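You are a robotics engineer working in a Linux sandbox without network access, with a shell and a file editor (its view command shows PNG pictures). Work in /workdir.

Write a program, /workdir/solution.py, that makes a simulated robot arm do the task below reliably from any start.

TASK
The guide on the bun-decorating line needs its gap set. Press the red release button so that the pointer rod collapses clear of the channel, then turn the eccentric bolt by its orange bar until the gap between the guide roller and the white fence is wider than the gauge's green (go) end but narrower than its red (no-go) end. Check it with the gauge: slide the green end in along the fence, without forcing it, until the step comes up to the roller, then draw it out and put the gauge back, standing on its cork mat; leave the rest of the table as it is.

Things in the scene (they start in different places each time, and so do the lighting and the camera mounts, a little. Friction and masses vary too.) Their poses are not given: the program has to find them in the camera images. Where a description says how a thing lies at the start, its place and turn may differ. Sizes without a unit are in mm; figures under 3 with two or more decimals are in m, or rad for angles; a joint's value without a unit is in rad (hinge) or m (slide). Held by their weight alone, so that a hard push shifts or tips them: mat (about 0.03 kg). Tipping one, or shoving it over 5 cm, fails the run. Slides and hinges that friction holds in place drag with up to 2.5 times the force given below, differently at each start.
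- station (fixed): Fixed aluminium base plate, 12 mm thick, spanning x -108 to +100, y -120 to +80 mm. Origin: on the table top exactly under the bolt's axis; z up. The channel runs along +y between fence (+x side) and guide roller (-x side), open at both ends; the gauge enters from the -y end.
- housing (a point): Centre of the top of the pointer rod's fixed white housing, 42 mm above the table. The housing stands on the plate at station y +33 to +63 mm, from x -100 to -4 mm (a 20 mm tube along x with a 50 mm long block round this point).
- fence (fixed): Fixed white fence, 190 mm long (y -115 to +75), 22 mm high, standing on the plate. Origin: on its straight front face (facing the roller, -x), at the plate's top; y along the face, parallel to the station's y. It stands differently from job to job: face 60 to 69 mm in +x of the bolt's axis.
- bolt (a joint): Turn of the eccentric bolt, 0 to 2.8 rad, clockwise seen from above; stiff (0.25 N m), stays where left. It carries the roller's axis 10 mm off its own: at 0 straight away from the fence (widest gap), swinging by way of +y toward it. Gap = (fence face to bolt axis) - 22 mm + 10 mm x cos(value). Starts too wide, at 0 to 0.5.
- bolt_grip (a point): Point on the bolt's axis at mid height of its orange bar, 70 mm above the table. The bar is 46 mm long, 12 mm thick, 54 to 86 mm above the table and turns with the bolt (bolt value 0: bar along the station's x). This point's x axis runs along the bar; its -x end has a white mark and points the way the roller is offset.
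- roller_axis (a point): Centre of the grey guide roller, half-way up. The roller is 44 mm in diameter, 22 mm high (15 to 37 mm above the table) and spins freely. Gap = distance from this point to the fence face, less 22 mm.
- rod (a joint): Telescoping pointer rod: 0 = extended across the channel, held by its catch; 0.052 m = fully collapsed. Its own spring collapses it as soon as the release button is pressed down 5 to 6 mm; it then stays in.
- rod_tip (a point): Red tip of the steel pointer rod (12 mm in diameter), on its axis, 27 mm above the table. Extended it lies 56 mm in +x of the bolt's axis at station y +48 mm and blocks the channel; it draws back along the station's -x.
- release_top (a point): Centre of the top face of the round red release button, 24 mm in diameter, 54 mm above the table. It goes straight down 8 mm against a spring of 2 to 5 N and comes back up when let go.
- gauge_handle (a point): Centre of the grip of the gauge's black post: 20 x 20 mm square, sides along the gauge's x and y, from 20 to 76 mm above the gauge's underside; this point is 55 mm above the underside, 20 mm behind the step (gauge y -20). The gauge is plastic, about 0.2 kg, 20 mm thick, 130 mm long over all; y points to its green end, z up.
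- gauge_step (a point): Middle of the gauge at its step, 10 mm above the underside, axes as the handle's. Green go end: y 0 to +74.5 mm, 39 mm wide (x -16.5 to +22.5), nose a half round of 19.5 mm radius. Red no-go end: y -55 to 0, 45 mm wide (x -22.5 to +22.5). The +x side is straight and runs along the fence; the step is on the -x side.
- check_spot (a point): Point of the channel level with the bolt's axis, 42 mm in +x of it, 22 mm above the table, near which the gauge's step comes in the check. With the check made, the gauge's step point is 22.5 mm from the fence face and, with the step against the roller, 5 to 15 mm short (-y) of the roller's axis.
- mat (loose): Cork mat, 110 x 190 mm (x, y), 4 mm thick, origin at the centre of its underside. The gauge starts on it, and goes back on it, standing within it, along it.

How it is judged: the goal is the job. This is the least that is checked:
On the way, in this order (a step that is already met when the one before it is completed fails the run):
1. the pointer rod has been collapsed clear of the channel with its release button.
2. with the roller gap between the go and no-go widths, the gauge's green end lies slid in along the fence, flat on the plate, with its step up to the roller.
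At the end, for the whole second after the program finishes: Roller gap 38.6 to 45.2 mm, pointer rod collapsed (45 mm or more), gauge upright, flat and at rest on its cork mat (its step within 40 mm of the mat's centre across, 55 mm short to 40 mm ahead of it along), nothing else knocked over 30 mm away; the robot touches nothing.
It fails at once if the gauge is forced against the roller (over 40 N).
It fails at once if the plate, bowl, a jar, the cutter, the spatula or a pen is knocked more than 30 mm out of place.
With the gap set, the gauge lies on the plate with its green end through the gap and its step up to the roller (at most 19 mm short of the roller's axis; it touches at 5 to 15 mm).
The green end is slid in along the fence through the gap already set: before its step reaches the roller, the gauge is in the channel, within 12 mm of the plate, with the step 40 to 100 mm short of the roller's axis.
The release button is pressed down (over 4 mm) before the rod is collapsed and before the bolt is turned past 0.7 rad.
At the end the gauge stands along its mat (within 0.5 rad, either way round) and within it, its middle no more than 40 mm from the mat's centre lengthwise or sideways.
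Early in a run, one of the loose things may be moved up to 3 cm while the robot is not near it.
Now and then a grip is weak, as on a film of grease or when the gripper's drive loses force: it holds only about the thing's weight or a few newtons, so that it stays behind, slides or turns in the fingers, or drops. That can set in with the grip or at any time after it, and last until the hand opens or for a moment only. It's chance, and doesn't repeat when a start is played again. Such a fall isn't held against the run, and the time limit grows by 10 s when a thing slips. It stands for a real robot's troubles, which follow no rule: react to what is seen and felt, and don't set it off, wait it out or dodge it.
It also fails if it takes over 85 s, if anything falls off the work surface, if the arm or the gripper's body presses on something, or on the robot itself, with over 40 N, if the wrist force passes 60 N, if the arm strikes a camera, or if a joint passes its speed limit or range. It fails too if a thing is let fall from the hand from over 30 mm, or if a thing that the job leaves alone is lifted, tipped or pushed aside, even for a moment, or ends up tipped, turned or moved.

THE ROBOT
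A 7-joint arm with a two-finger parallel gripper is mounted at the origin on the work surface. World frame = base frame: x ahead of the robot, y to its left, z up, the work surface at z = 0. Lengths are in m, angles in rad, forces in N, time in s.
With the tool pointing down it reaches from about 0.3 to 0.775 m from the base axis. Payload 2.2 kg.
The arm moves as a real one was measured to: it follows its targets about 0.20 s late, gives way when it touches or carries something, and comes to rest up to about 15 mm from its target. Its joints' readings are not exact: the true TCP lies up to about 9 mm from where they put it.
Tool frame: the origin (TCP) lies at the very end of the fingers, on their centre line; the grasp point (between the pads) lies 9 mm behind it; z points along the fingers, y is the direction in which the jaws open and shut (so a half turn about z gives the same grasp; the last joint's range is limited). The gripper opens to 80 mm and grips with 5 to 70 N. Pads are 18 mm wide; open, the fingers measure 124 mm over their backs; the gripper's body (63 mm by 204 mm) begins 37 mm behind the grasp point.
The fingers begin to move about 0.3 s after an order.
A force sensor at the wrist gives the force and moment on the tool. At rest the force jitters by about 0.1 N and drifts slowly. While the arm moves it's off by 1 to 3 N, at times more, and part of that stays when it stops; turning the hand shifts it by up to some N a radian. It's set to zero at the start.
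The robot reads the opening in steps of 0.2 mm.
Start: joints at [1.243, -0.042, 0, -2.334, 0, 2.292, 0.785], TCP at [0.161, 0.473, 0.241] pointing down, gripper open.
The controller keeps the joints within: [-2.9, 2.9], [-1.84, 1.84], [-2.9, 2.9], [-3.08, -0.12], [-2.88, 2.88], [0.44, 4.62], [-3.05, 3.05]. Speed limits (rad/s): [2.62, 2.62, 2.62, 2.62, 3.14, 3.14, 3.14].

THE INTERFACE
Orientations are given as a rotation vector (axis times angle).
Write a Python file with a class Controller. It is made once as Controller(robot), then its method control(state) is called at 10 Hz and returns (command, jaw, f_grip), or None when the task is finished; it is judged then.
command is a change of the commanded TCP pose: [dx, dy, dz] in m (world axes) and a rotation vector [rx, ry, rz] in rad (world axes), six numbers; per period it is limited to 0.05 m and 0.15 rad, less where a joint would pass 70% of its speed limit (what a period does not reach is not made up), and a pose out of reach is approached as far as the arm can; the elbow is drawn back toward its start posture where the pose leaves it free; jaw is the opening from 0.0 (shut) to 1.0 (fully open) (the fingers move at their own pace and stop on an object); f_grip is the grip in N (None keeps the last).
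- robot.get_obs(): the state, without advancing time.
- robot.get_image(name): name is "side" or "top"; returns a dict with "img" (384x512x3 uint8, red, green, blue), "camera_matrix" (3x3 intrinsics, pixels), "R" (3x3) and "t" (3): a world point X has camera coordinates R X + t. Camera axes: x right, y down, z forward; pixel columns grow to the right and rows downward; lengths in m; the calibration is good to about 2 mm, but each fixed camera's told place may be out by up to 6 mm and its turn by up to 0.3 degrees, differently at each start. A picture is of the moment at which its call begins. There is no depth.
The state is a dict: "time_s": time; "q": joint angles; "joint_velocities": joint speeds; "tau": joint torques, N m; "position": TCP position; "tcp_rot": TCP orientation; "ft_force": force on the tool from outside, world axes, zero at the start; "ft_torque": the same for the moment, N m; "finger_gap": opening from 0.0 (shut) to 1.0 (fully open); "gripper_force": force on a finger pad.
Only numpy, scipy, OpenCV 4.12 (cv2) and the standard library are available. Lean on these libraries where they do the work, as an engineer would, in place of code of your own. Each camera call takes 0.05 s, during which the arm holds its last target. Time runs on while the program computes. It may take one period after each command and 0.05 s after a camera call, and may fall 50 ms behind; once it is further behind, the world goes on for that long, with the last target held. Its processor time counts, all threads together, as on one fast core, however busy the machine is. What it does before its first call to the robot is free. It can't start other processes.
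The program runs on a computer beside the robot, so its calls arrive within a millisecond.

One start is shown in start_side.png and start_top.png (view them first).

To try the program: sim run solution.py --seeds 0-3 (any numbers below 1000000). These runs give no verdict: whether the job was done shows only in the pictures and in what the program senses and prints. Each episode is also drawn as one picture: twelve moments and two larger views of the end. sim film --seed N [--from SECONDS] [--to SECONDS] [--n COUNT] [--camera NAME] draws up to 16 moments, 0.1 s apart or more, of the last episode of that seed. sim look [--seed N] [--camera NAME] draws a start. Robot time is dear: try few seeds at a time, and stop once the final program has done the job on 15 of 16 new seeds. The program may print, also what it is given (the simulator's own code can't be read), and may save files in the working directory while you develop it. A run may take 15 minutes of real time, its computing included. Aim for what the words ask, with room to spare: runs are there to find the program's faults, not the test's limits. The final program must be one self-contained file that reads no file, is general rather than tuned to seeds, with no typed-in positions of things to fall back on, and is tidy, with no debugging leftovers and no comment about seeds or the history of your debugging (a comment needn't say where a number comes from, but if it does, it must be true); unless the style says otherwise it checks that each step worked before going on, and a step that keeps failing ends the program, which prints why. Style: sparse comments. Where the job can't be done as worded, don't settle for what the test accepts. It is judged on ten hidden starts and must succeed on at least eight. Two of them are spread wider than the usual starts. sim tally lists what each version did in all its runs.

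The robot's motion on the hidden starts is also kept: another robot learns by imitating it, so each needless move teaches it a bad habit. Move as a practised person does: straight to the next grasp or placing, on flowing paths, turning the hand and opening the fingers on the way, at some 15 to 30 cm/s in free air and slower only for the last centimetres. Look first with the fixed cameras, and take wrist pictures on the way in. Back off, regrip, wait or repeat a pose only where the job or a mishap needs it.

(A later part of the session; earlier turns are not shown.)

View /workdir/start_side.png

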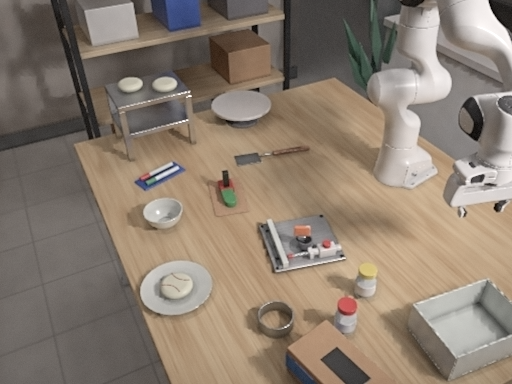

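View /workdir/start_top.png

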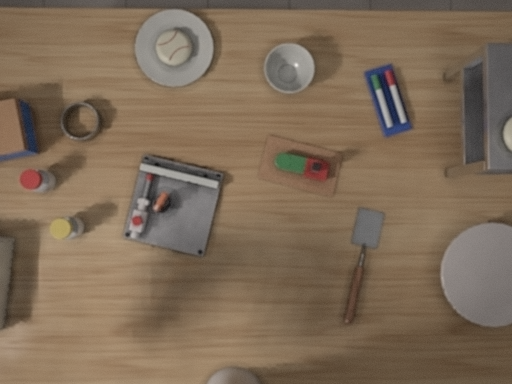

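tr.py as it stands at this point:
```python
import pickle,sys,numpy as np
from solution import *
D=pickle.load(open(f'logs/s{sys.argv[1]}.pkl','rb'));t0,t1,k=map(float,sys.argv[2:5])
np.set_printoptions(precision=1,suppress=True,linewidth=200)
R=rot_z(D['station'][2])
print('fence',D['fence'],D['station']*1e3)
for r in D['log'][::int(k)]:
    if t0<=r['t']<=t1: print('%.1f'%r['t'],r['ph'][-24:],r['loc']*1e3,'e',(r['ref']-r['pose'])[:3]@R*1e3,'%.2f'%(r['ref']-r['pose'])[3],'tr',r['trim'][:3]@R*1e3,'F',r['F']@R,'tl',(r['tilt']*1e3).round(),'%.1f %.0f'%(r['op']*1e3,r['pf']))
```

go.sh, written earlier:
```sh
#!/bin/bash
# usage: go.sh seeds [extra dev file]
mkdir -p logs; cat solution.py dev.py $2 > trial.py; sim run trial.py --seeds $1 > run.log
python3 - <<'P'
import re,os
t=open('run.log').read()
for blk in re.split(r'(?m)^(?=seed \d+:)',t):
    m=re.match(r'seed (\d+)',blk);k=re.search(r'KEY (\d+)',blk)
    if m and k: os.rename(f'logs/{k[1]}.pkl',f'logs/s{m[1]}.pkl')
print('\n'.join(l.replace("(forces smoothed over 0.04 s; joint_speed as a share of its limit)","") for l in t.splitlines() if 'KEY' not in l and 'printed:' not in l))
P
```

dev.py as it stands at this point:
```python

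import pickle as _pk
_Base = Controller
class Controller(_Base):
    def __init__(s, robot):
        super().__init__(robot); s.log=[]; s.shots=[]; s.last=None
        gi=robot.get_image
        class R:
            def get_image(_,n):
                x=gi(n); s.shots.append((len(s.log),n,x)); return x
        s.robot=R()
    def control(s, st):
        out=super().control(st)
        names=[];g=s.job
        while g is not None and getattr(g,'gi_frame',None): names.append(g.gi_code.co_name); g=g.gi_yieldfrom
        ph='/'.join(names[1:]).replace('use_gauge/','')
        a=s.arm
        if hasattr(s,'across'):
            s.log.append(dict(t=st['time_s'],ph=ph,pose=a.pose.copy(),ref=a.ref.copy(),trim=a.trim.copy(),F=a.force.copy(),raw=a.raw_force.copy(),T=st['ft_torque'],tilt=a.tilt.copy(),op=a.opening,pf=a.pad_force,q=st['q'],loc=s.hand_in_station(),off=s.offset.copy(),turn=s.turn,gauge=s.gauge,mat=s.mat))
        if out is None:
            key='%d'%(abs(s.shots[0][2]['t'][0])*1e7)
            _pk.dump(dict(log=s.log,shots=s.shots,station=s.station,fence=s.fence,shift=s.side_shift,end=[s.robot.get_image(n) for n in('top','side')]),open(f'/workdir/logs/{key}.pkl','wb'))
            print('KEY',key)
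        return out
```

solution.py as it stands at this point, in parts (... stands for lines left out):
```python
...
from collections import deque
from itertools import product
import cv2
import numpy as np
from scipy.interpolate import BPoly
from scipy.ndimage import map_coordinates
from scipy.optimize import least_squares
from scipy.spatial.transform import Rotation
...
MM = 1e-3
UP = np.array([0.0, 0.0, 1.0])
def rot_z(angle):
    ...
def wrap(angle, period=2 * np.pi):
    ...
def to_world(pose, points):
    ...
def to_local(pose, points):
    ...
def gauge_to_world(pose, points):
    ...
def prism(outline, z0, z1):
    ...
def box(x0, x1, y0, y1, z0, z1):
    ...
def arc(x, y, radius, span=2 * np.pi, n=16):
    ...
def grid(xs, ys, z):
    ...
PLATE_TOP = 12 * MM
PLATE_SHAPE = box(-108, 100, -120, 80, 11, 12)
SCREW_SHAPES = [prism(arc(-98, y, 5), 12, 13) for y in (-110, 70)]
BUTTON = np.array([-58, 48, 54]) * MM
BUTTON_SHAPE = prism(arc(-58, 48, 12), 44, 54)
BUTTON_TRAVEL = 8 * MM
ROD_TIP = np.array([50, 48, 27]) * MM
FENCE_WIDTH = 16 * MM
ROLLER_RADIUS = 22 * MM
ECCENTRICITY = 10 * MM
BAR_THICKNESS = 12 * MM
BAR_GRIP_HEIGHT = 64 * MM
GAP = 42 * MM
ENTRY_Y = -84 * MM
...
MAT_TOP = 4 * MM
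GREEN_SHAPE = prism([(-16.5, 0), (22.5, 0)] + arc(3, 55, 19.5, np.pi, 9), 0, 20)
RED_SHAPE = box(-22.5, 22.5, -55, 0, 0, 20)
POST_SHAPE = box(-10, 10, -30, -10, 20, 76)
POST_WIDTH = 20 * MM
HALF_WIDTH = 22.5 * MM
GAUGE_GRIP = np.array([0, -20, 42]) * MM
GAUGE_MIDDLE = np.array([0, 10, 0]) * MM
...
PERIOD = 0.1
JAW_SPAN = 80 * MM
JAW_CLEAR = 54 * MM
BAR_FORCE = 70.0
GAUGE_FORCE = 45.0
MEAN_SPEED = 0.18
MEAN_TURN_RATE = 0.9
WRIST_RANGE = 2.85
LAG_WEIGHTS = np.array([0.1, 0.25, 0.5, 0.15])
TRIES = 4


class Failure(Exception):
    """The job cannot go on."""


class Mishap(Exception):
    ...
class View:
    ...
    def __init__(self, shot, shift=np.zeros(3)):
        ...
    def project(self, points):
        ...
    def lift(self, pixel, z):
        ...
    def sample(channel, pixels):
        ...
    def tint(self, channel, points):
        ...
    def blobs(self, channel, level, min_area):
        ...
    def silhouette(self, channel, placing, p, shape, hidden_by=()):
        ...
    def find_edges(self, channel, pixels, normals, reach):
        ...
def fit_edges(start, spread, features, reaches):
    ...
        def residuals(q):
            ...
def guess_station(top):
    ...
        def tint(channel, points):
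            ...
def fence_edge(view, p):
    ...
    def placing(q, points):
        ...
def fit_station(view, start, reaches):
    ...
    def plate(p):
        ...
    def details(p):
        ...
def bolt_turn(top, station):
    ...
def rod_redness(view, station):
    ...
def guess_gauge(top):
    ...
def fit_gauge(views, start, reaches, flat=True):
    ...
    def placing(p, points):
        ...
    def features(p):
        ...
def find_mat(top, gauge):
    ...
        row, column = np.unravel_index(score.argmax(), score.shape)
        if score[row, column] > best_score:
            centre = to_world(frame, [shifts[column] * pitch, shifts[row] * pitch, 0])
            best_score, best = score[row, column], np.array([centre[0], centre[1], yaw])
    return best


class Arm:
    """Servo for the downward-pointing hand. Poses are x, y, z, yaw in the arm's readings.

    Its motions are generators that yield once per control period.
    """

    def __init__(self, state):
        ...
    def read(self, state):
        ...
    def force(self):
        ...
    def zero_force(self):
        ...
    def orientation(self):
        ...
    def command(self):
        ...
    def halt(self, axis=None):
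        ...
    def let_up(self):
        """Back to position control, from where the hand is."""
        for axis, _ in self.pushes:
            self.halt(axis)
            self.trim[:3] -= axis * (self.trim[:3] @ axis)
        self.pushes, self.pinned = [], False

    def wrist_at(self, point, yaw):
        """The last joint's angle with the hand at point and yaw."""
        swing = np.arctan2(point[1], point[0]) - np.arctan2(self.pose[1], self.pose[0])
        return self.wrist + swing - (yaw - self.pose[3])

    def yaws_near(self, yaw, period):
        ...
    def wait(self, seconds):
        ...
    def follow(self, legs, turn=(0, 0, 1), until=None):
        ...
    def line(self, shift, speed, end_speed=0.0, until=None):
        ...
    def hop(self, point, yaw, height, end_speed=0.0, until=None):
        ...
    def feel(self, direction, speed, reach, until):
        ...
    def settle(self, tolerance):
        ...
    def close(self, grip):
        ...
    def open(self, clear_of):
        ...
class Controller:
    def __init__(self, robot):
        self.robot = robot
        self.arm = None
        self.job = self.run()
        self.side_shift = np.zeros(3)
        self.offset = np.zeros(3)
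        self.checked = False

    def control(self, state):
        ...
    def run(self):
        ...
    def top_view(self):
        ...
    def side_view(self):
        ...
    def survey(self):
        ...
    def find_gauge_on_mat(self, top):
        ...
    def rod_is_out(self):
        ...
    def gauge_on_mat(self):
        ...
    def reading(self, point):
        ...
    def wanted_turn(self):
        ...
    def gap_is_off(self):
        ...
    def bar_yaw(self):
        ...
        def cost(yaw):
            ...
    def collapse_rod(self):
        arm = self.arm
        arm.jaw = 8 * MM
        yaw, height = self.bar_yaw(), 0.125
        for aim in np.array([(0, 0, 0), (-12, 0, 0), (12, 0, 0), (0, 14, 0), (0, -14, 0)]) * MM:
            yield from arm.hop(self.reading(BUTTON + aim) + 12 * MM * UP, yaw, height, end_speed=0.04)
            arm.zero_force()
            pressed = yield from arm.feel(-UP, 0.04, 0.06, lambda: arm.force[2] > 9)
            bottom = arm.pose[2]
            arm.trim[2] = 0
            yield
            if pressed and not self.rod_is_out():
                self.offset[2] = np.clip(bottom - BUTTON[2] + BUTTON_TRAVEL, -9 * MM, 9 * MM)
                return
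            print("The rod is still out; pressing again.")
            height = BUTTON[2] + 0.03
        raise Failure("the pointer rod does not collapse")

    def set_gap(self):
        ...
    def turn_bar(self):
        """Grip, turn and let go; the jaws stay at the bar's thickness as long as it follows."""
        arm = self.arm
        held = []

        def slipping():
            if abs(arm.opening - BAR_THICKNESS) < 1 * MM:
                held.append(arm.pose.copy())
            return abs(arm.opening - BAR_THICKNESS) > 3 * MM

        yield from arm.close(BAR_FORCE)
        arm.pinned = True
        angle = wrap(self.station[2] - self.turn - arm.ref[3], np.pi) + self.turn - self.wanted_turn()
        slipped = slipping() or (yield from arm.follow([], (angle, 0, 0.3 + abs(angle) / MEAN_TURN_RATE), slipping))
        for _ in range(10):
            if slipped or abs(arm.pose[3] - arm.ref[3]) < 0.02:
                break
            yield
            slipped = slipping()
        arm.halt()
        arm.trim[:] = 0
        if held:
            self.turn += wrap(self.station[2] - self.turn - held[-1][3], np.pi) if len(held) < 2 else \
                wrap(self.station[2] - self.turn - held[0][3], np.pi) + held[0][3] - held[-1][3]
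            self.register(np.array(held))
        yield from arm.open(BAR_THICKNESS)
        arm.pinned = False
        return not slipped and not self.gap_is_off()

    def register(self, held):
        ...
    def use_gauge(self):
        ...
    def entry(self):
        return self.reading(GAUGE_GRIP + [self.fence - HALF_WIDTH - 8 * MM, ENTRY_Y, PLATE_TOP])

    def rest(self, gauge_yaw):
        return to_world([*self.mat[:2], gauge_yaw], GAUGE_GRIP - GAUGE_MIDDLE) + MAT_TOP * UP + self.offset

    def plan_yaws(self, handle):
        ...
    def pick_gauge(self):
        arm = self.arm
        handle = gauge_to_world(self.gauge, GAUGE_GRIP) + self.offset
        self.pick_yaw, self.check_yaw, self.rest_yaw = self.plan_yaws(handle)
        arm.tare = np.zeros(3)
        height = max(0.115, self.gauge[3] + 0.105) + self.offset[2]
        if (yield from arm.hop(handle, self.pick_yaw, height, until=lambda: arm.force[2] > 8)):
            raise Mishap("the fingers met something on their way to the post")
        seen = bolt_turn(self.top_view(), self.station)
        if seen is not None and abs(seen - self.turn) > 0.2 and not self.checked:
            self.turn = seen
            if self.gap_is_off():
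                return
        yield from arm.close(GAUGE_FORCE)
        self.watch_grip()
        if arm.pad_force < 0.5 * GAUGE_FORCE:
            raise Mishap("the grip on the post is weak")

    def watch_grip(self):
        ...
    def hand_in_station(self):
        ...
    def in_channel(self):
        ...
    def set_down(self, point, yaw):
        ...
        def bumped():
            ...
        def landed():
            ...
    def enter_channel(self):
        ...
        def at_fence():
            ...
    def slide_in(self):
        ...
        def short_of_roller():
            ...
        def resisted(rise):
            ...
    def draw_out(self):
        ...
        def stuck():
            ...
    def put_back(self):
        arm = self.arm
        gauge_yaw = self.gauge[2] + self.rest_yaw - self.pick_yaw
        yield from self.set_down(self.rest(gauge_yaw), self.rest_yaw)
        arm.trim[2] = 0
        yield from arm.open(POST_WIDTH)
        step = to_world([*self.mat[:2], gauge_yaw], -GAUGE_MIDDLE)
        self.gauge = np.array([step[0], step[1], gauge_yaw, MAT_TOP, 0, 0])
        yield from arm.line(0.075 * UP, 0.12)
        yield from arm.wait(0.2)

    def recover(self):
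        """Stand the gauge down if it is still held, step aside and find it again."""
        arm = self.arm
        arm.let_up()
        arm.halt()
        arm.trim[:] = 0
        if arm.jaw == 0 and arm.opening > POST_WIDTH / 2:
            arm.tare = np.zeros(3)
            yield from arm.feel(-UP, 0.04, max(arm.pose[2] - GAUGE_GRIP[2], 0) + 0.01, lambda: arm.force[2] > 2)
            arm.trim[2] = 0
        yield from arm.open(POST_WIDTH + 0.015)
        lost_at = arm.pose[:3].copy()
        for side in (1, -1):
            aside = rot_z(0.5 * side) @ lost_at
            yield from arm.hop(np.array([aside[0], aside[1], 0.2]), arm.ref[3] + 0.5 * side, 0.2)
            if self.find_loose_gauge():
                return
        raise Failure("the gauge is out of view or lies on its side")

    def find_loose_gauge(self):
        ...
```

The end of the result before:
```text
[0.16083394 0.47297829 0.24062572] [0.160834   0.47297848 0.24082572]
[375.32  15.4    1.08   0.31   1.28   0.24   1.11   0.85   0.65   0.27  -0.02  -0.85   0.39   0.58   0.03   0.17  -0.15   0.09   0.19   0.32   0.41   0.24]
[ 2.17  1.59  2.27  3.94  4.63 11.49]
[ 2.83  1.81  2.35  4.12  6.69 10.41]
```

```bash
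cd /workdir; python3 - <<'E'
t=open('solution.py').read()
def rep(a,b,n=1):
    global t
    assert t.count(a)>=1,a
    t=t.replace(a,b)
rep("LAG_WEIGHTS = np.array([0.1, 0.25, 0.5, 0.15])\n","""LAG_WEIGHTS = np.array([0.08, 0.2, 0.42, 0.33, 0.05, -0.08])
LINKS = [(0, 0.333, 0), (0, 0, -1), (0, 0.316, 1), (0.0825, 0, 1), (-0.0825, 0.384, -1), (0, 0, 1), (0.088, 0, 1)]
TOOL_LENGTH = 0.2192
HAND_STIFFNESS = np.array([375, 375, 375, 15, 15, 15])
JOINT_STIFFNESS = np.diag([43, 32, 54, 27, 38, 27, 11])
JOINT_FRICTION = np.array([0.3, 1.2, 0.25, 1.05, 0.75, 0.6, 0.25])
JOINT_BIAS = np.array([0, -0.7, 0, 0.5, 0, 0.1, 0])
""")
a=t.index("class Arm:");b=t.index("    def wrist_at")
t=t[:a]+'''def jacobian(q):
    frame, point, axes, origins = np.eye(3), np.zeros(3), [], []
    for (a, d, twist), angle in zip(LINKS, q):
        point = point + a * frame[:, 0]
        frame = frame @ Rotation.from_rotvec([twist * np.pi / 2, 0, 0]).as_matrix() @ rot_z(angle)
        point = point + d * frame[:, 2]
        axes.append(frame[:, 2])
        origins.append(point)
    levers = point + TOOL_LENGTH * frame[:, 2] - np.array(origins)
    return np.hstack([np.cross(axes, levers), axes]).T


class Arm:
    """Servo for the downward-pointing hand. Poses are x, y, z, yaw in the arm's readings.

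    Its motions are generators that yield once per control period.
    """

    def __init__(self, state):
        self.ref = np.zeros(4)
        self.q = np.array(state["q"])
        self.read(state)
        self.ref = self.pose.copy()
        self.history = deque([self.ref.copy()] * len(LAG_WEIGHTS), len(LAG_WEIGHTS))
        self.trim = np.zeros(6)
        self.sliding = np.zeros(7)
        self.sent = (self.ref[:3].copy(), Rotation.from_rotvec(state["tcp_rot"]))
        self.tare = np.zeros(3)
        self.pushes = []
        self.pinned = False
        self.jaw, self.grip = JAW_SPAN, GAUGE_FORCE

    def read(self, state):
        axes = Rotation.from_rotvec(state["tcp_rot"]).as_matrix()
        yaw = self.ref[3] + wrap(np.arctan2(axes[1, 0], axes[0, 0]) - self.ref[3])
        self.pose = np.array([*state["position"], yaw])
        self.tilt = np.array([axes[1, 2], -axes[0, 2]])
        self.q_step, self.q = state["q"] - self.q, np.array(state["q"])
        self.raw_force = np.array(state["ft_force"])
        self.opening = state["finger_gap"] * JAW_SPAN
        self.pad_force = state["gripper_force"]

    @property
    def force(self):
        return self.raw_force - self.tare

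    def zero_force(self):
        self.tare = self.raw_force.copy()

    def friction_lead(self, step):
        """How far the target must lead for the arm's springs to overcome its joints' friction."""
        J = jacobian(self.q)
        twist = np.insert(step, 3, [0, 0])
        q_step = self.q_step + np.linalg.pinv(J) @ (twist - J @ self.q_step)
        self.sliding = np.clip(0.9 * self.sliding + q_step / 0.003, -1, 1)
        stiffness = J.T @ (HAND_STIFFNESS[:, None] * J) + JOINT_STIFFNESS
        return J @ np.linalg.solve(stiffness, JOINT_FRICTION * self.sliding + JOINT_BIAS)

    def command(self):
        """Track the target, or hold a force along each axis in pushes."""
        step = self.ref - self.history[0]
        error = np.insert(LAG_WEIGHTS @ np.array(self.history) - self.pose, 3, -self.tilt)
        error = np.clip(error, [-0.008] * 3 + [-0.03] * 3, [0.008] * 3 + [0.03] * 3)
        lead = self.friction_lead(step)
        if self.pinned:
            error[:3] = 0
        for axis, push in self.pushes:
            error[:3] -= axis * (error[:3] @ axis)
            self.trim[:3] += axis * np.clip(0.3 * MM * (push + self.force @ axis), -2 * MM, 2 * MM)
        leak = min(np.linalg.norm(step[:3]) / 0.05, 0.4)
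        self.trim = np.clip((1 - leak) * self.trim + 0.16 * error, [-0.02] * 3 + [-0.05] * 3, [0.02] * 3 + [0.05] * 3)
        self.lead = lead = lead + self.trim + 0.35 * error
        self.history.appendleft(self.ref.copy())

        position, orientation = self.sent
        down = Rotation.from_matrix(rot_z(self.ref[3]) @ np.diag([1, -1, -1]))
        shift = self.ref[:3] + lead[:3] - position
        turn = (Rotation.from_rotvec(lead[3:]) * down * orientation.inv()).as_rotvec()
        shift *= min(1, 0.049 / (np.linalg.norm(shift) + 1e-9))
        turn *= min(1, 0.149 / (np.linalg.norm(turn) + 1e-9))
        self.sent = (position + shift, Rotation.from_rotvec(turn) * orientation)
        return np.concatenate([shift, turn]), self.jaw / JAW_SPAN, self.grip

    def halt(self, axis=None):
        """Stop where the hand is, altogether or along one axis."""
        if axis is None:
            self.ref, self.trim = self.pose.copy(), np.zeros(6)
        else:
            self.ref[:3] -= axis * ((self.ref - self.pose)[:3] @ axis)
            self.trim[:3] -= axis * (self.trim[:3] @ axis)
        self.history.extend([self.ref.copy()] * len(LAG_WEIGHTS))

    def let_up(self):
        """Back to position control, from where the hand is."""
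        for axis, _ in self.pushes:
            self.halt(axis)
        self.pushes, self.pinned = [], False

'''+t[b:]
rep("self.wrist + swing","self.q[6] + swing")
rep("            arm.trim[2] = 0\n","")
rep("        arm.trim[2] = 0\n","")
rep("        arm.trim[:] = 0\n","")
rep("        arm.pinned = True\n","        arm.halt()\n        arm.pinned = True\n")
rep("""            raise Mishap("the grip on the post is weak")
""","""            raise Mishap("the grip on the post is weak")
        self.held_at = GAUGE_GRIP + (arm.pose[:3] - handle) @ rot_z(self.gauge[2]) * [1, 0, 1]
""")
rep("return self.reading(GAUGE_GRIP + [self.fence","return self.reading(self.held_at + [self.fence")
rep("gauge_yaw], GAUGE_GRIP - GAUGE_MIDDLE)","gauge_yaw], self.held_at - GAUGE_MIDDLE)")
rep("        self.checked = False\n","        self.held_at = GAUGE_GRIP\n        self.checked = False\n")
open('solution.py','w').write(t)
E
sed -i 's/trim=a.trim.copy()/trim=getattr(a,"lead",a.trim).copy()/' dev.py
./go.sh 2; python3 tr.py 2 2 99 2
```

```text
seed 2: ran (24.21 s, 0.06 s of it while the program computed)
  peaks : {'wrist_N': 20.25, 'joint_speed': 0.5}
    Done: gap set and checked, gauge back on its mat.
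seed 2 drawn, picture: /workdir/pics/film_17_2.png
1 run
fence 0.06519212036584324 [ 505.   104.9 -203.3]
2.2 collapse_rod/hop/follow [-97.2  74.  140.4] e [ 31.5 -20.8 -12.8] 0.14 tr [ 6.4  5.1 -3.7] F [0.6 0.3 0.1] tl [0. 2.] 8.0 0
2.4 collapse_rod/hop/follow [-70.6  55.6 130.4] e [ 11.9  -7.2 -10.7] 0.09 tr [ 5.2  5.6 -3.5] F [ 0.4 -0.2 -0.2] tl [-5.  0.] 8.0 0
2.6 collapse_rod/hop/follow [-60.2  48.4 122.2] e [  2.2  -0.4 -24.9] 0.03 tr [ 4.7  4.4 -2.5] F [ 0.3 -0.3  0.5] tl [-5.  2.] 8.0 0
2.8 collapse_rod/hop/follow [-58.5  48.5 109.1] e [  0.5  -0.5 -34.8] 0.00 tr [ 5.6  3.2 -3.5] F [ 0.   0.7 -0.1] tl [ 1. -0.] 8.0 0
3.0 collapse_rod/hop/follow [-59.5  47.6  85.9] e [  1.5   0.4 -19.9] -0.00 tr [ 6.8  3.8 -4.6] F [-0.3 -0.3 -0.1] tl [-1.  1.] 8.0 0
3.2 collapse_rod/feel [-58.8  46.3  66.4] e [ 0.8  1.7 -8.4] -0.00 tr [ 6.8  4.6 -3.4] F [0.6 0.2 0.1] tl [-9.  4.] 8.0 0
3.4 collapse_rod/feel [-57.   48.   58.6] e [-1.  -0.  -8.6] -0.00 tr [ 5.8  4.  -2.2] F [0.6 0.4 0.5] tl [-8.  1.] 8.0 0
3.6 collapse_rod/feel [-56.9  48.3  55.1] e [ -1.1  -0.3 -13.1] -0.00 tr [ 5.3  3.7 -3.8] F [-0.7 -0.6  3.8] tl [-3.  1.] 8.0 2
3.8 collapse_rod/feel [-56.9  48.3  50.8] e [ -1.1  -0.3 -16.8] 0.00 tr [ 5.   3.5 -6.7] F [-0.5 -0.3  4.8] tl [-1. -2.] 8.0 2
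4.0 set_gap/hop/follow [-56.7  48.3  45.9] e [-1.3 -0.3  1.7] 0.00 tr [-0.4  1.2  6.3] F [-6.2 -4.1 18.4] tl [ 3. -3.] 8.0 9
4.3 set_gap/hop/follow [-56.7  48.4  47. ] e [-1.3 -0.4 24.8] 0.00 tr [-5.4 -1.8  8. ] F [-1.2 -2.6  3.8] tl [ 4. -3.] 8.0 2
4.5 set_gap/hop/follow [-56.5  49.9  59.4] e [ 6.3 -8.4 44.8] -0.01 tr [-1.4 -2.5  7.7] F [-0.4  0.3 -0.4] tl [ 3. -2.] 14.1 0
4.7 set_gap/hop/follow [-53.8  49.8  87.5] e [ 31.5 -31.4  24.5] -0.01 tr [ 4.8 -1.1  0.3] F [-0.8  0.9  0.5] tl [3. 1.] 33.6 0
4.9 set_gap/hop/follow [-34.4  32.4 112.5] e [ 32.9 -31.1  -1.9] 0.01 tr [ 4.2 -0.5 -1.2] F [0.2 0.6 0.6] tl [ 7. -2.] 52.0 0
5.1 set_gap/hop/follow [ -8.5   4.2 115.1] e [  8.5  -4.2 -23. ] 0.02 tr [ 4.8  2.9 -4.7] F [ 0.4 -1.   0.2] tl [ 4. -1.] 54.0 0
5.3 set_gap/hop/follow [ -0.1  -5.6 102.9] e [  0.1   5.6 -34. ] 0.01 tr [ 6.1  5.1 -4.3] F [ 0.7 -0.5  0.8] tl [-3.  2.] 54.0 0
5.5 set_gap/hop/follow [-2.4 -0.  78.5] e [  2.4   0.  -14.5] -0.00 tr [ 7.4  3.7 -3.8] F [-0.4 -0.1 -0.5] tl [-6.  3.] 54.0 0
5.7 set_gap/turn_bar/close [-1.2  1.  61.5] e [ 1.2 -1.   2.5] -0.00 tr [ 6.1  2.8 -1. ] F [-0.1  0.  -0.9] tl [-9.  5.] 54.0 0
5.9 set_gap/turn_bar/close [ 1.5 -0.1 60.1] e [-1.5  0.1  3.9] -0.00 tr [4.1 2.8 1.3] F [-0.1 -0.5  0.3] tl [-9.  2.] 54.0 0
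6.1 set_gap/turn_bar/close [ 1.9  0.6 60.3] e [-1.9 -0.6  3.7] 0.00 tr [2.6 2.1 3.5] F [-0.2 -0.1  0.2] tl [-6.  2.] 38.3 0
6.3 set_gap/turn_bar/close [-0.5 -4.5 60.2] e [0.5 4.5 3.8] 0.01 tr [2.7 4.3 5.5] F [-6.5 -6.6  3.5] tl [-4.  8.] 18.7 4
6.5 set_gap/turn_bar/follow [-2.1 -7.4 60.2] e [-0.1  0.2  0. ] -0.04 tr [2.  1.7 0.9] F [-3.  -4.8 -0.1] tl [-2.  9.] 11.6 69
6.7 set_gap/turn_bar/follow [-2.1 -7.5 60.1] e [-0.1  0.3  0.2] -0.15 tr [2.2 2.1 0.1] F [-4.2 -2.   4. ] tl [-2.  9.] 11.6 69
6.9 set_gap/turn_bar/follow [-2.1 -7.5 60.1] e [-0.1  0.3  0.1] -0.26 tr [ 2.5  2.2 -0.4] F [-4.2 -2.1  5.1] tl [-2.  8.] 11.6 69
7.1 set_gap/turn_bar/follow [-2.1 -7.6 60.1] e [-0.   0.4  0.1] -0.32 tr [ 2.4  2.1 -0.9] F [-4.2 -1.4  3.7] tl [2. 9.] 11.6 69
7.3 set_gap/turn_bar/follow [-2.2 -7.6 60.2] e [0.  0.4 0.1] -0.34 tr [ 2.4  2.  -2.2] F [-1.9 -1.3  0.3] tl [4. 6.] 11.6 69
7.5 set_gap/turn_bar/follow [-2.3 -7.6 60.2] e [0.1 0.4 0. ] -0.31 tr [ 2.4  2.  -2.1] F [-1.8 -1.5  0.6] tl [3. 2.] 11.6 69
7.7 set_gap/turn_bar/follow [-2.3 -7.6 60.2] e [0.2 0.4 0. ] -0.23 tr [ 2.3  2.  -2.1] F [-1.6 -1.6  0.7] tl [2. 0.] 11.6 69
7.9 set_gap/turn_bar/follow [-2.4 -7.6 60.2] e [0.2 0.4 0. ] -0.12 tr [ 1.9  1.1 -0.7] F [-2.9 -2.1  0.6] tl [ 2. -1.] 11.6 69
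8.1 set_gap/turn_bar [-2.4 -7.6 60.2] e [ 0.2  0.4 -0. ] -0.03 tr [0.8 0.4 1.6] F [-2.5 -1.5  0.9] tl [ 0. -1.] 11.6 69
8.3 set_gap/turn_bar/open [ 0.  -0.5 60.2] e [0. 0. 0.] 0.01 tr [0.5 0.3 2.3] F [-3.8 -1.1  2.5] tl [ 0. -2.] 11.6 69
8.5 set_gap/turn_bar/open [-0.  -0.4 60.2] e [ 0. -0.  0.] 0.01 tr [0.3 0.3 2.6] F [-3.  -2.1  2.7] tl [-1. -2.] 11.6 69
8.7 pick_gauge/hop/follow [-0.2 -0.8 59.7] e [0.3 0.3 2.3] -0.00 tr [-2.4 -0.5  7.5] F [ 0.2 -0.1 -0.1] tl [-1. -1.] 27.3 0
8.9 pick_gauge/hop/follow [-0.1 -0.9 59.8] e [ 0.2  0.5 25.8] -0.01 tr [-4.4 -1.1  8.8] F [-0.1 -0.2 -0.5] tl [-0. -0.] 51.3 0
9.1 pick_gauge/hop/follow [ 1.4 -0.2 71.1] e [-1.  -3.8 40.7] -0.04 tr [-5.4 -1.7  9.5] F [-0.2 -0.5 -1. ] tl [-2. -2.] 54.0 0
9.3 pick_gauge/hop/follow [  2.9   1.9 100.1] e [ -0.3 -23.5  14.9] -0.12 tr [-5.6 -4.6  7.5] F [0.4 0.6 0.5] tl [ 2. -3.] 54.0 0
9.5 pick_gauge/hop/follow [  4.1 -10.  119.3] e [  2.8 -47.7  -4.3] -0.20 tr [-5.8 -4.   3.7] F [-0.1 -0.1  0.5] tl [ 10. -12.] 54.0 0
9.7 pick_gauge/hop/follow [  3.8 -43.8 116.5] e [  9.3 -66.1  -1.5] -0.26 tr [-3.7 -0.4  4.3] F [ 1.  -0.4 -0.1] tl [ 6. -0.] 54.0 0
9.9 pick_gauge/hop/follow [ 10.6 -90.5 112.9] e [ 10.  -81.3   2.1] -0.30 tr [-4.1  1.3  6.3] F [ 0.2 -0.4 -0. ] tl [-2.  2.] 54.0 0
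10.1 pick_gauge/hop/follow [  18.7 -148.   114.6] e [  9.3 -86.    0.4] -0.31 tr [-1.5  1.8  2.8] F [ 0.4 -0.4 -0.1] tl [-3. -2.] 54.0 0
10.3 pick_gauge/hop/follow [  22.6 -211.7  116.7] e [ 11.8 -76.1  -1.7] -0.29 tr [ 6.6  2.2 -1.5] F [ 0.3 -0.9 -0.5] tl [-0. -8.] 54.0 0
10.5 pick_gauge/hop/follow [  28.8 -268.1  117.6] e [ 10.1 -57.7  -2.6] -0.25 tr [ 7.5  1.  -2.4] F [ 0.1 -0.3  0.4] tl [-2. -3.] 54.0 0
10.7 pick_gauge/hop/follow [  37.2 -311.9  115.8] e [  4.1 -33.5  -2.7] -0.18 tr [ 6.7  0.7 -2.4] F [ 0.6  0.3 -0. ] tl [-3.  2.] 54.0 0
10.9 pick_gauge/hop/follow [  40.8 -340.5  113. ] e [  1.   -9.5 -19.8] -0.09 tr [ 7.1  0.3 -2.7] F [ 0.2 -1.1  0.6] tl [-5.  2.] 54.0 0
11.1 pick_gauge/hop/follow [  40.6 -350.1  104. ] e [  1.2   0.1 -41.3] -0.02 tr [ 7.3 -1.2 -3.3] F [-0.9 -0.5  1.2] tl [-0.  2.] 54.0 0
11.3 pick_gauge/hop/follow [  40.3 -348.8   79.1] e [  1.6  -1.2 -32.3] -0.01 tr [ 7.6 -2.5 -4.7] F [-0.4 -0.5  0.4] tl [1. 1.] 54.0 0
11.5 pick_gauge/close [  39.5 -349.6   51. ] e [ 2.3 -0.4 -5. ] -0.00 tr [ 6.5 -1.5 -1.4] F [-0.2  0.  -0.7] tl [-4.  9.] 54.0 0
11.8 pick_gauge/close [  41.8 -350.6   40.7] e [0.1 0.5 5.3] -0.00 tr [ 4.5 -0.4  3.5] F [0.  0.2 0.4] tl [-7.  9.] 54.0 0
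12.0 pick_gauge/close [  43.9 -350.1   41.9] e [-2.   0.1  4.1] 0.00 tr [ 1.8 -0.   6.5] F [-0.1 -0.1  0.3] tl [-3.  1.] 47.9 0
12.2 pick_gauge/close [  45.2 -350.7   44.6] e [-3.3  0.6  1.4] 0.00 tr [-0.8  0.7  7.9] F [-0.2  0.  -0.2] tl [ 0. -6.] 28.6 0
12.4 nnel/set_down/hop/follow [  44.9 -351.1   45.7] e [-3.1  1.1 10.7] 0.00 tr [-6.3  2.4 10. ] F [ 0.5 -0.3 -1.4] tl [-1. -6.] 19.6 45
12.6 nnel/set_down/hop/follow [  42.  -350.1   47.2] e [-0.1  1.9 35.7] -0.00 tr [-5.1  2.3 10.9] F [-0.3 -0.2 -3.7] tl [-1. -0.] 19.6 45
12.8 nnel/set_down/hop/follow [  42.4 -349.2   64.8] e [-0.8 18.5 25.2] -0.01 tr [-4.2  2.7 11. ] F [ 0.2 -0.7 -2.8] tl [-2.  5.] 19.6 45
13.0 nnel/set_down/hop/follow [  45.5 -341.    88.2] e [-4.5 50.8  1.8] -0.01 tr [-6.   3.3  7.6] F [ 0.9 -1.4 -1.4] tl [ -5. -10.] 19.6 45
13.2 nnel/set_down/hop/follow [  40.5 -310.4   90.7] e [-0.3 76.9 -0.7] -0.01 tr [-3.9  3.2  6.2] F [ 0.5 -1.4 -2.5] tl [ 0. -2.] 19.6 45
13.4 nnel/set_down/hop/follow [  39.1 -255.7   85.8] e [ 0.3 80.6  4.2] -0.02 tr [-3.1  0.5  8.3] F [-0.  -0.2 -3.6] tl [2. 8.] 19.6 45
13.6 nnel/set_down/hop/follow [  39.8 -194.3   85.5] e [-1.  64.1  4.5] -0.02 tr [-3.6 -2.   9. ] F [ 0.1  0.5 -3. ] tl [-0.  4.] 19.6 45
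13.8 nnel/set_down/hop/follow [  37.3 -144.2   87.9] e [ 1.2 36.5  1.9] -0.01 tr [ 5.9 -1.5  3.2] F [ 0.1  0.3 -3. ] tl [ 0. -1.] 19.6 45
14.0 nnel/set_down/hop/follow [  34.8 -114.7   88.7] e [ 3.6 10.7 -9.1] -0.01 tr [ 9.2 -0.1 -0.8] F [-0.6  1.2 -2.4] tl [ 1. -3.] 19.6 45
14.2 nnel/set_down/hop/follow [  37.5 -105.7   84. ] e [  0.9   1.7 -19.2] -0.00 tr [ 8.4  0.9 -1.2] F [ 0.8  0.2 -1.7] tl [ 1. -0.] 19.6 45
14.4 er_channel/set_down/feel [  37.4 -106.1   68.9] e [  1.    2.1 -10. ] -0.00 tr [ 8.4  1.9 -0.4] F [0. 0. 0.] tl [-1. 10.] 19.6 45
14.6 er_channel/set_down/feel [  37.3 -105.3   56.6] e [ 1.1  1.3 -3.7] -0.00 tr [8.6 2.  1.1] F [-0.4  0.6 -0.4] tl [-1. 10.] 19.6 45
14.8 enter_channel/feel [  39.  -104.3   54. ] e [ 4.4  0.3 -0.2] -0.00 tr [ 7.1  1.4 -1.8] F [-0.3  0.3  1.2] tl [-0.  3.] 19.6 45
15.0 enter_channel/feel [  42.2 -104.    53.7] e [ 6.3 -0.   0.1] -0.00 tr [ 6.4  1.  -1.6] F [-1.3 -0.   3.1] tl [-0. -0.] 19.5 45
15.2 enter_channel/feel [  47.2 -103.5   53.6] e [ 6.3 -0.5  0.2] -0.00 tr [ 6.2  0.4 -1.4] F [-1.3  0.4  3.4] tl [-0. -4.] 19.5 45
15.4 slide_in/line/follow [  49.2 -103.5   53.7] e [-0.1  1.5  0.1] -0.00 tr [4.6 1.4 0.1] F [-3.4  0.7  4.4] tl [1. 4.] 19.5 45
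15.6 slide_in/line/follow [  49.1 -103.4   53.7] e [-0.1 12.1  0.1] 0.00 tr [4.5 2.5 0.4] F [-2.8 -0.9  4.7] tl [1. 5.] 19.5 45
15.8 slide_in/line/follow [  49.  -100.2   54. ] e [ 0.1 27.4 -0.2] 0.00 tr [ 5.3  4.5 -0. ] F [-0.6 -0.5  2.4] tl [0. 4.] 19.6 45
16.0 slide_in/line/follow [ 48.9 -82.8  53.8] e [ 0.2 30.4 -0. ] -0.00 tr [ 6.2  4.3 -0.7] F [-0.2 -0.5  3.1] tl [1. 1.] 19.6 45
16.2 slide_in/line/follow [ 48.9 -59.7  53.8] e [ 0.1 22.7  0. ] -0.00 tr [ 6.5  2.9 -1.1] F [-1.4 -0.4  2.7] tl [2. 0.] 19.6 45
16.4 slide_in/line/follow [ 49.1 -42.5  53.9] e [-0.  12.8 -0.1] -0.00 tr [ 6.8  2.9 -0.8] F [-1.3 -0.5  4. ] tl [2. 2.] 19.6 45
16.6 slide_in/feel [ 49.3 -33.5  54. ] e [-0.2  6.7 -0.2] 0.00 tr [ 7.   4.  -0.4] F [-1.9 -1.   4.1] tl [0. 3.] 19.6 45
16.8 slide_in/feel [ 49.4 -29.8  54.1] e [-0.4  6.7 -0.3] 0.00 tr [7.  4.8 0. ] F [-2.4 -1.5  3.8] tl [0. 4.] 19.6 45
17.0 slide_in/feel [ 49.4 -26.4  54.2] e [-0.4  6.8 -0.3] 0.00 tr [7.  5.1 0.3] F [-2.1 -1.   3.5] tl [0. 4.] 19.6 45
17.2 slide_in/feel [ 49.3 -22.   54.1] e [-0.3  6.  -0.3] 0.00 tr [7.  5.2 0.5] F [-2.5 -1.1  3.6] tl [0. 3.] 19.6 45
17.4 slide_in/feel [ 49.4 -20.8  54.3] e [-0.4  8.4 -0.4] 0.00 tr [6.9 6.6 0.8] F [-2.5 -3.3  3.9] tl [-1.  4.] 19.6 45
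17.6 slide_in/wait [ 49.4 -20.3  54.4] e [-0.4 -0.3 -0.6] 0.00 tr [6.3 1.  1.9] F [-2.3 -4.6  3.6] tl [-3.  5.] 19.6 45
17.8 slide_in/wait [ 49.5 -20.5  54.4] e [-0.4 -0.1 -0.6] 0.00 tr [5.4 1.1 2.8] F [-3.  -1.2  3.7] tl [-3.  5.] 19.6 45
18.0 draw_out/line/follow [ 49.4 -20.5  54.4] e [-0.1 -9.4  0.3] 0.00 tr [-3.3 -2.3  5.9] F [-3.1 -1.7  0.6] tl [-3.  5.] 19.6 45
18.2 draw_out/line/follow [ 49.2 -22.2  54. ] e [ -0.4 -41.    1.6] 0.00 tr [-3.2 -3.8  6.2] F [-0.6  1.9  0.4] tl [-2. -2.] 19.5 45
18.4 draw_out/line/follow [ 48.9 -45.2  53.8] e [ -0.5 -45.3   2.5] 0.00 tr [-3.3 -3.8  6.9] F [-1.   1.5  0.5] tl [-1. -7.] 19.5 45
18.6 draw_out/line/follow [ 49.1 -83.9  54.2] e [ -0.6 -10.1   2.2] 0.01 tr [-3.5  0.   7.3] F [-0.4 -0.4 -1.6] tl [-2.  2.] 19.6 45
18.8 back/set_down/hop/follow [ 48.3 -98.8  54.4] e [ 0.2  4.8 11.9] 0.01 tr [-4.7  1.6  9.8] F [-0.2 -0.2 -2.1] tl [-3.  3.] 19.6 45
19.0 back/set_down/hop/follow [ 47.7 -94.5  56.9] e [ 0.7 -2.  30.4] -0.00 tr [-4.  -1.  10.9] F [-0.2  0.5 -3.5] tl [-3.  1.] 19.6 45
19.2 back/set_down/hop/follow [ 49.  -93.6  72.9] e [ -0.8 -22.1  17.1] -0.01 tr [-4.1 -2.3 10.5] F [-0.6  0.5 -2.6] tl [-3.  1.] 19.6 45
19.4 back/set_down/hop/follow [  50.7 -103.7   89.8] e [ -2.9 -53.6   0.2] -0.00 tr [-5.1 -3.4  7.3] F [ 0.1  1.2 -2.3] tl [-2. -8.] 19.6 45
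19.6 back/set_down/hop/follow [  46.8 -139.1   89.6] e [  0.4 -75.3   0.4] -0.00 tr [-3.5 -1.4  6.5] F [ 0.2  0.8 -3.3] tl [-1.  1.] 19.6 45
19.8 back/set_down/hop/follow [  45.2 -193.3   86.2] e [  1.3 -80.3   3.8] 0.00 tr [-2.7  1.1  8.1] F [-0.1 -0.3 -2.7] tl [-1.  8.] 19.6 45
20.0 back/set_down/hop/follow [  43.7 -252.6   86.8] e [  2.4 -68.2   3.2] 0.00 tr [7.8 0.9 0.7] F [-0.1 -0.  -3.5] tl [-1.  3.] 19.6 45
20.2 back/set_down/hop/follow [  42.1 -304.5   89.3] e [  3.7 -41.8   0.6] 0.00 tr [8.5 0.1 0.2] F [-0.3 -0.7 -2.2] tl [-6. -2.] 19.6 45
20.4 back/set_down/hop/follow [  45.5 -338.8   88.4] e [  0.2 -13.3  -8.5] 0.00 tr [ 8.3 -0.1 -1.4] F [-0.1 -1.3 -2.8] tl [-4.  6.] 19.6 45
20.6 back/set_down/hop/follow [  45.4 -352.4   81.9] e [  0.3   0.3 -20.9] 0.00 tr [ 7.6 -0.6 -0.3] F [-0.  -0.6 -2.3] tl [-0.  8.] 19.6 45
20.8 back/set_down/hop/follow [  44.4 -351.9   67.2] e [  1.3  -0.2 -13.3] 0.00 tr [ 8.1 -1.3 -0.1] F [ 0.   0.3 -2.3] tl [1. 7.] 19.6 45
21.0 put_back/set_down/feel [  43.7 -350.5   52.3] e [ 2.  -1.6 -4.4] -0.00 tr [ 8.7 -2.2  0.6] F [0.4 0.1 0.2] tl [0. 8.] 19.6 45
21.2 put_back/set_down/feel [  45.  -351.6   46.5] e [ 0.7 -0.5 -4.7] -0.00 tr [ 8.4 -2.1  1.6] F [-0.   0.2  0.4] tl [-2.  6.] 19.6 45
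21.4 put_back/open [  46.3 -352.1   45.7] e [-0.5 -0.   0. ] 0.00 tr [ 7.2 -1.7 -2.7] F [-1.3  0.5  4.8] tl [-1.  2.] 19.6 45
21.6 put_back/open [  46.6 -352.2   45.6] e [-0.9  0.1  0. ] 0.00 tr [ 5.9 -1.3 -1.7] F [-1.4  0.5  5.4] tl [-1. -0.] 19.6 45
21.8 put_back/open [  46.6 -352.1   45.5] e [-0.9 -0.1  0.2] 0.00 tr [ 4.8 -1.1 -0.9] F [0.1 0.4 3.4] tl [-1. -0.] 25.8 0
22.0 put_back/line/follow [  46.7 -351.4   45.4] e [-1.  -0.8 14.5] 0.00 tr [-4.3  1.1  8. ] F [0.2 0.1 3.5] tl [ 0. -1.] 45.1 0
22.2 put_back/line/follow [  48.1 -351.8   49.5] e [-2.3 -0.3 52.4] 0.00 tr [-5.6  1.5  9.4] F [-0.3 -0.2  2.7] tl [-1. -5.] 53.9 0
22.4 put_back/line/follow [  50.7 -351.2   77.7] e [-4.9 -1.  42.9] -0.01 tr [-8.1  0.9 10.7] F [0.4 0.5 2.8] tl [ 0. -3.] 54.0 0
22.6 put_back/wait [  51.3 -350.7  118.2] e [-5.6 -1.5  2.5] -0.00 tr [-9.7 -0.1  7.1] F [0.7 0.1 4.6] tl [-0. -9.] 54.0 0
22.8  [  44.8 -351.2  128.8] e [ 1.  -0.9 -8.2] -0.00 tr [-8.8 -0.3  4.4] F [-0.4 -0.1  4.2] tl [-0. -9.] 54.0 0
```

View /workdir/pics/film_17_2.png

```bash
cd /workdir; cat > t5.py <<'E'
from solution import *
import pickle,time
np.set_printoptions(precision=1,suppress=True,linewidth=200)
for s in range(12):
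    d=pickle.load(open(f'data/s{s}.pkl','rb'))
    class R:
        def get_image(_,n):return d[n][0]
    c=Controller(R());t=time.process_time();c.survey();t1=time.process_time()
    g,q=fit_gauge([c.top_view(),c.side_view()],c.gauge,(5,3,2),flat=False)
    print(s,round(c.fence*1e3,1),np.round(c.rod_red,2),(g-c.gauge)*1e3,round(q,2),(gauge_to_world(g,GAUGE_GRIP)-gauge_to_world(c.gauge,GAUGE_GRIP))*1e3,round(t1-t,2),round(time.process_time()-t1,2),c.gauge_on_mat())
E
python3 t5.py
```

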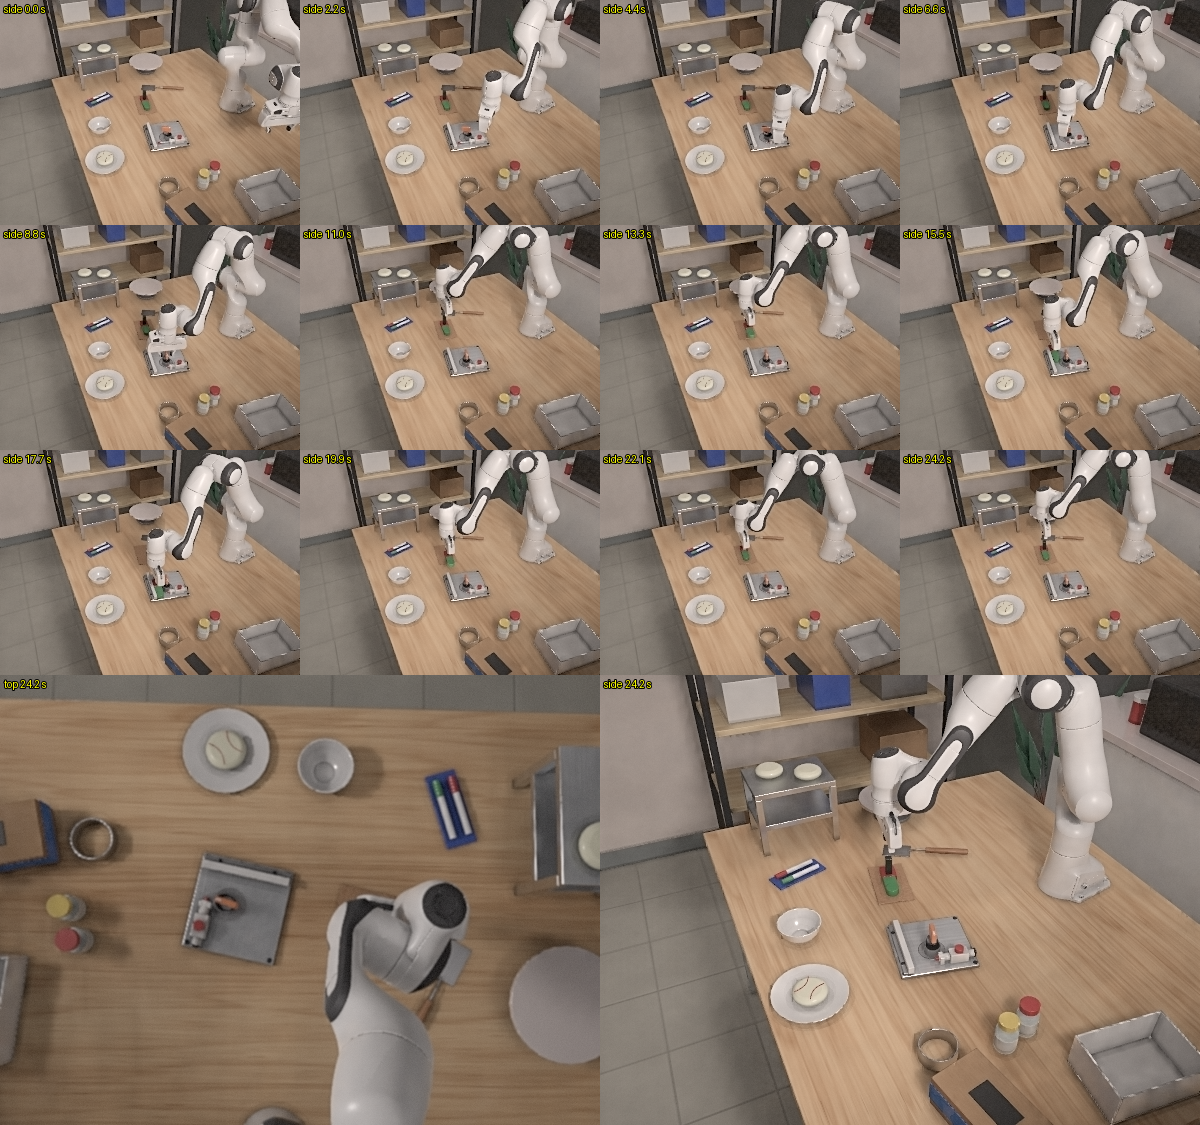

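```text
0 66.8 [0.5 0.4] [  0.2   0.2   3.8   1.9 -13.2  14.2] 0.88 [-0.7  0.1  2.1] 0.12 0.03 True
1 62.9 [0.6 0.5] [-0.2  2.4 -0.5  3.3 -7.7 -1. ] 0.78 [-0.2  2.1  3.4] 0.11 0.03 True
2 65.2 [0.4 0.3] [ -0.1   0.5  -8.3   0.9   4.3 -24.4] 0.79 [-1.3  0.5  0.8] 0.1 0.03 True
3 61.4 [0.5 0.4] [-0.6  1.4 -2.1  5.3 -7.6 14.1] 0.85 [-0.1  1.8  5.5] 0.1 0.03 True
4 64.9 [0.5 0.3] [-0.1  0.3 -1.4  2.3 16.3  5. ] 0.78 [ 0.  -0.4  2. ] 0.1 0.03 True
5 61.1 [0.6 0.5] [ -0.   -0.2  -1.9  -0.7 -14.8   2.9] 0.75 [ 0.1  0.4 -0.4] 0.1 0.03 True
6 67.8 [0.4 0.4] [-0.2  0.7 -2.6  3.4  7.6  4.2] 0.76 [0.  0.4 3.2] 0.1 0.03 False
7 62.4 [0.5 0.3] [ -0.2   1.   -5.6   3.2   3.3 -22.3] 0.79 [-1.3  1.   3.1] 0.11 0.04 True
8 67.5 [0.5 0.3] [-0.1  1.4 -2.3  3.2 -2.  10.3] 0.86 [0.3 1.4 3.2] 0.11 0.03 True
9 66.4 [0.4 0.3] [  0.1   0.4  -4.7  -1.3  11.8 -18.4] 0.8 [-0.8  0.  -1.6] 0.1 0.03 True
10 64.3 [0.4 0.3] [  0.1   0.4  -3.6   0.9  38.8 -26.9] 0.76 [-1.1 -1.1  0.1] 0.1 0.03 True
11 61.3 [0.3 0.3] [-0.2  0.7 -4.9  1.7  8.7  3.4] 0.87 [-0.1  0.4  1.5] 0.1 0.03 True
```

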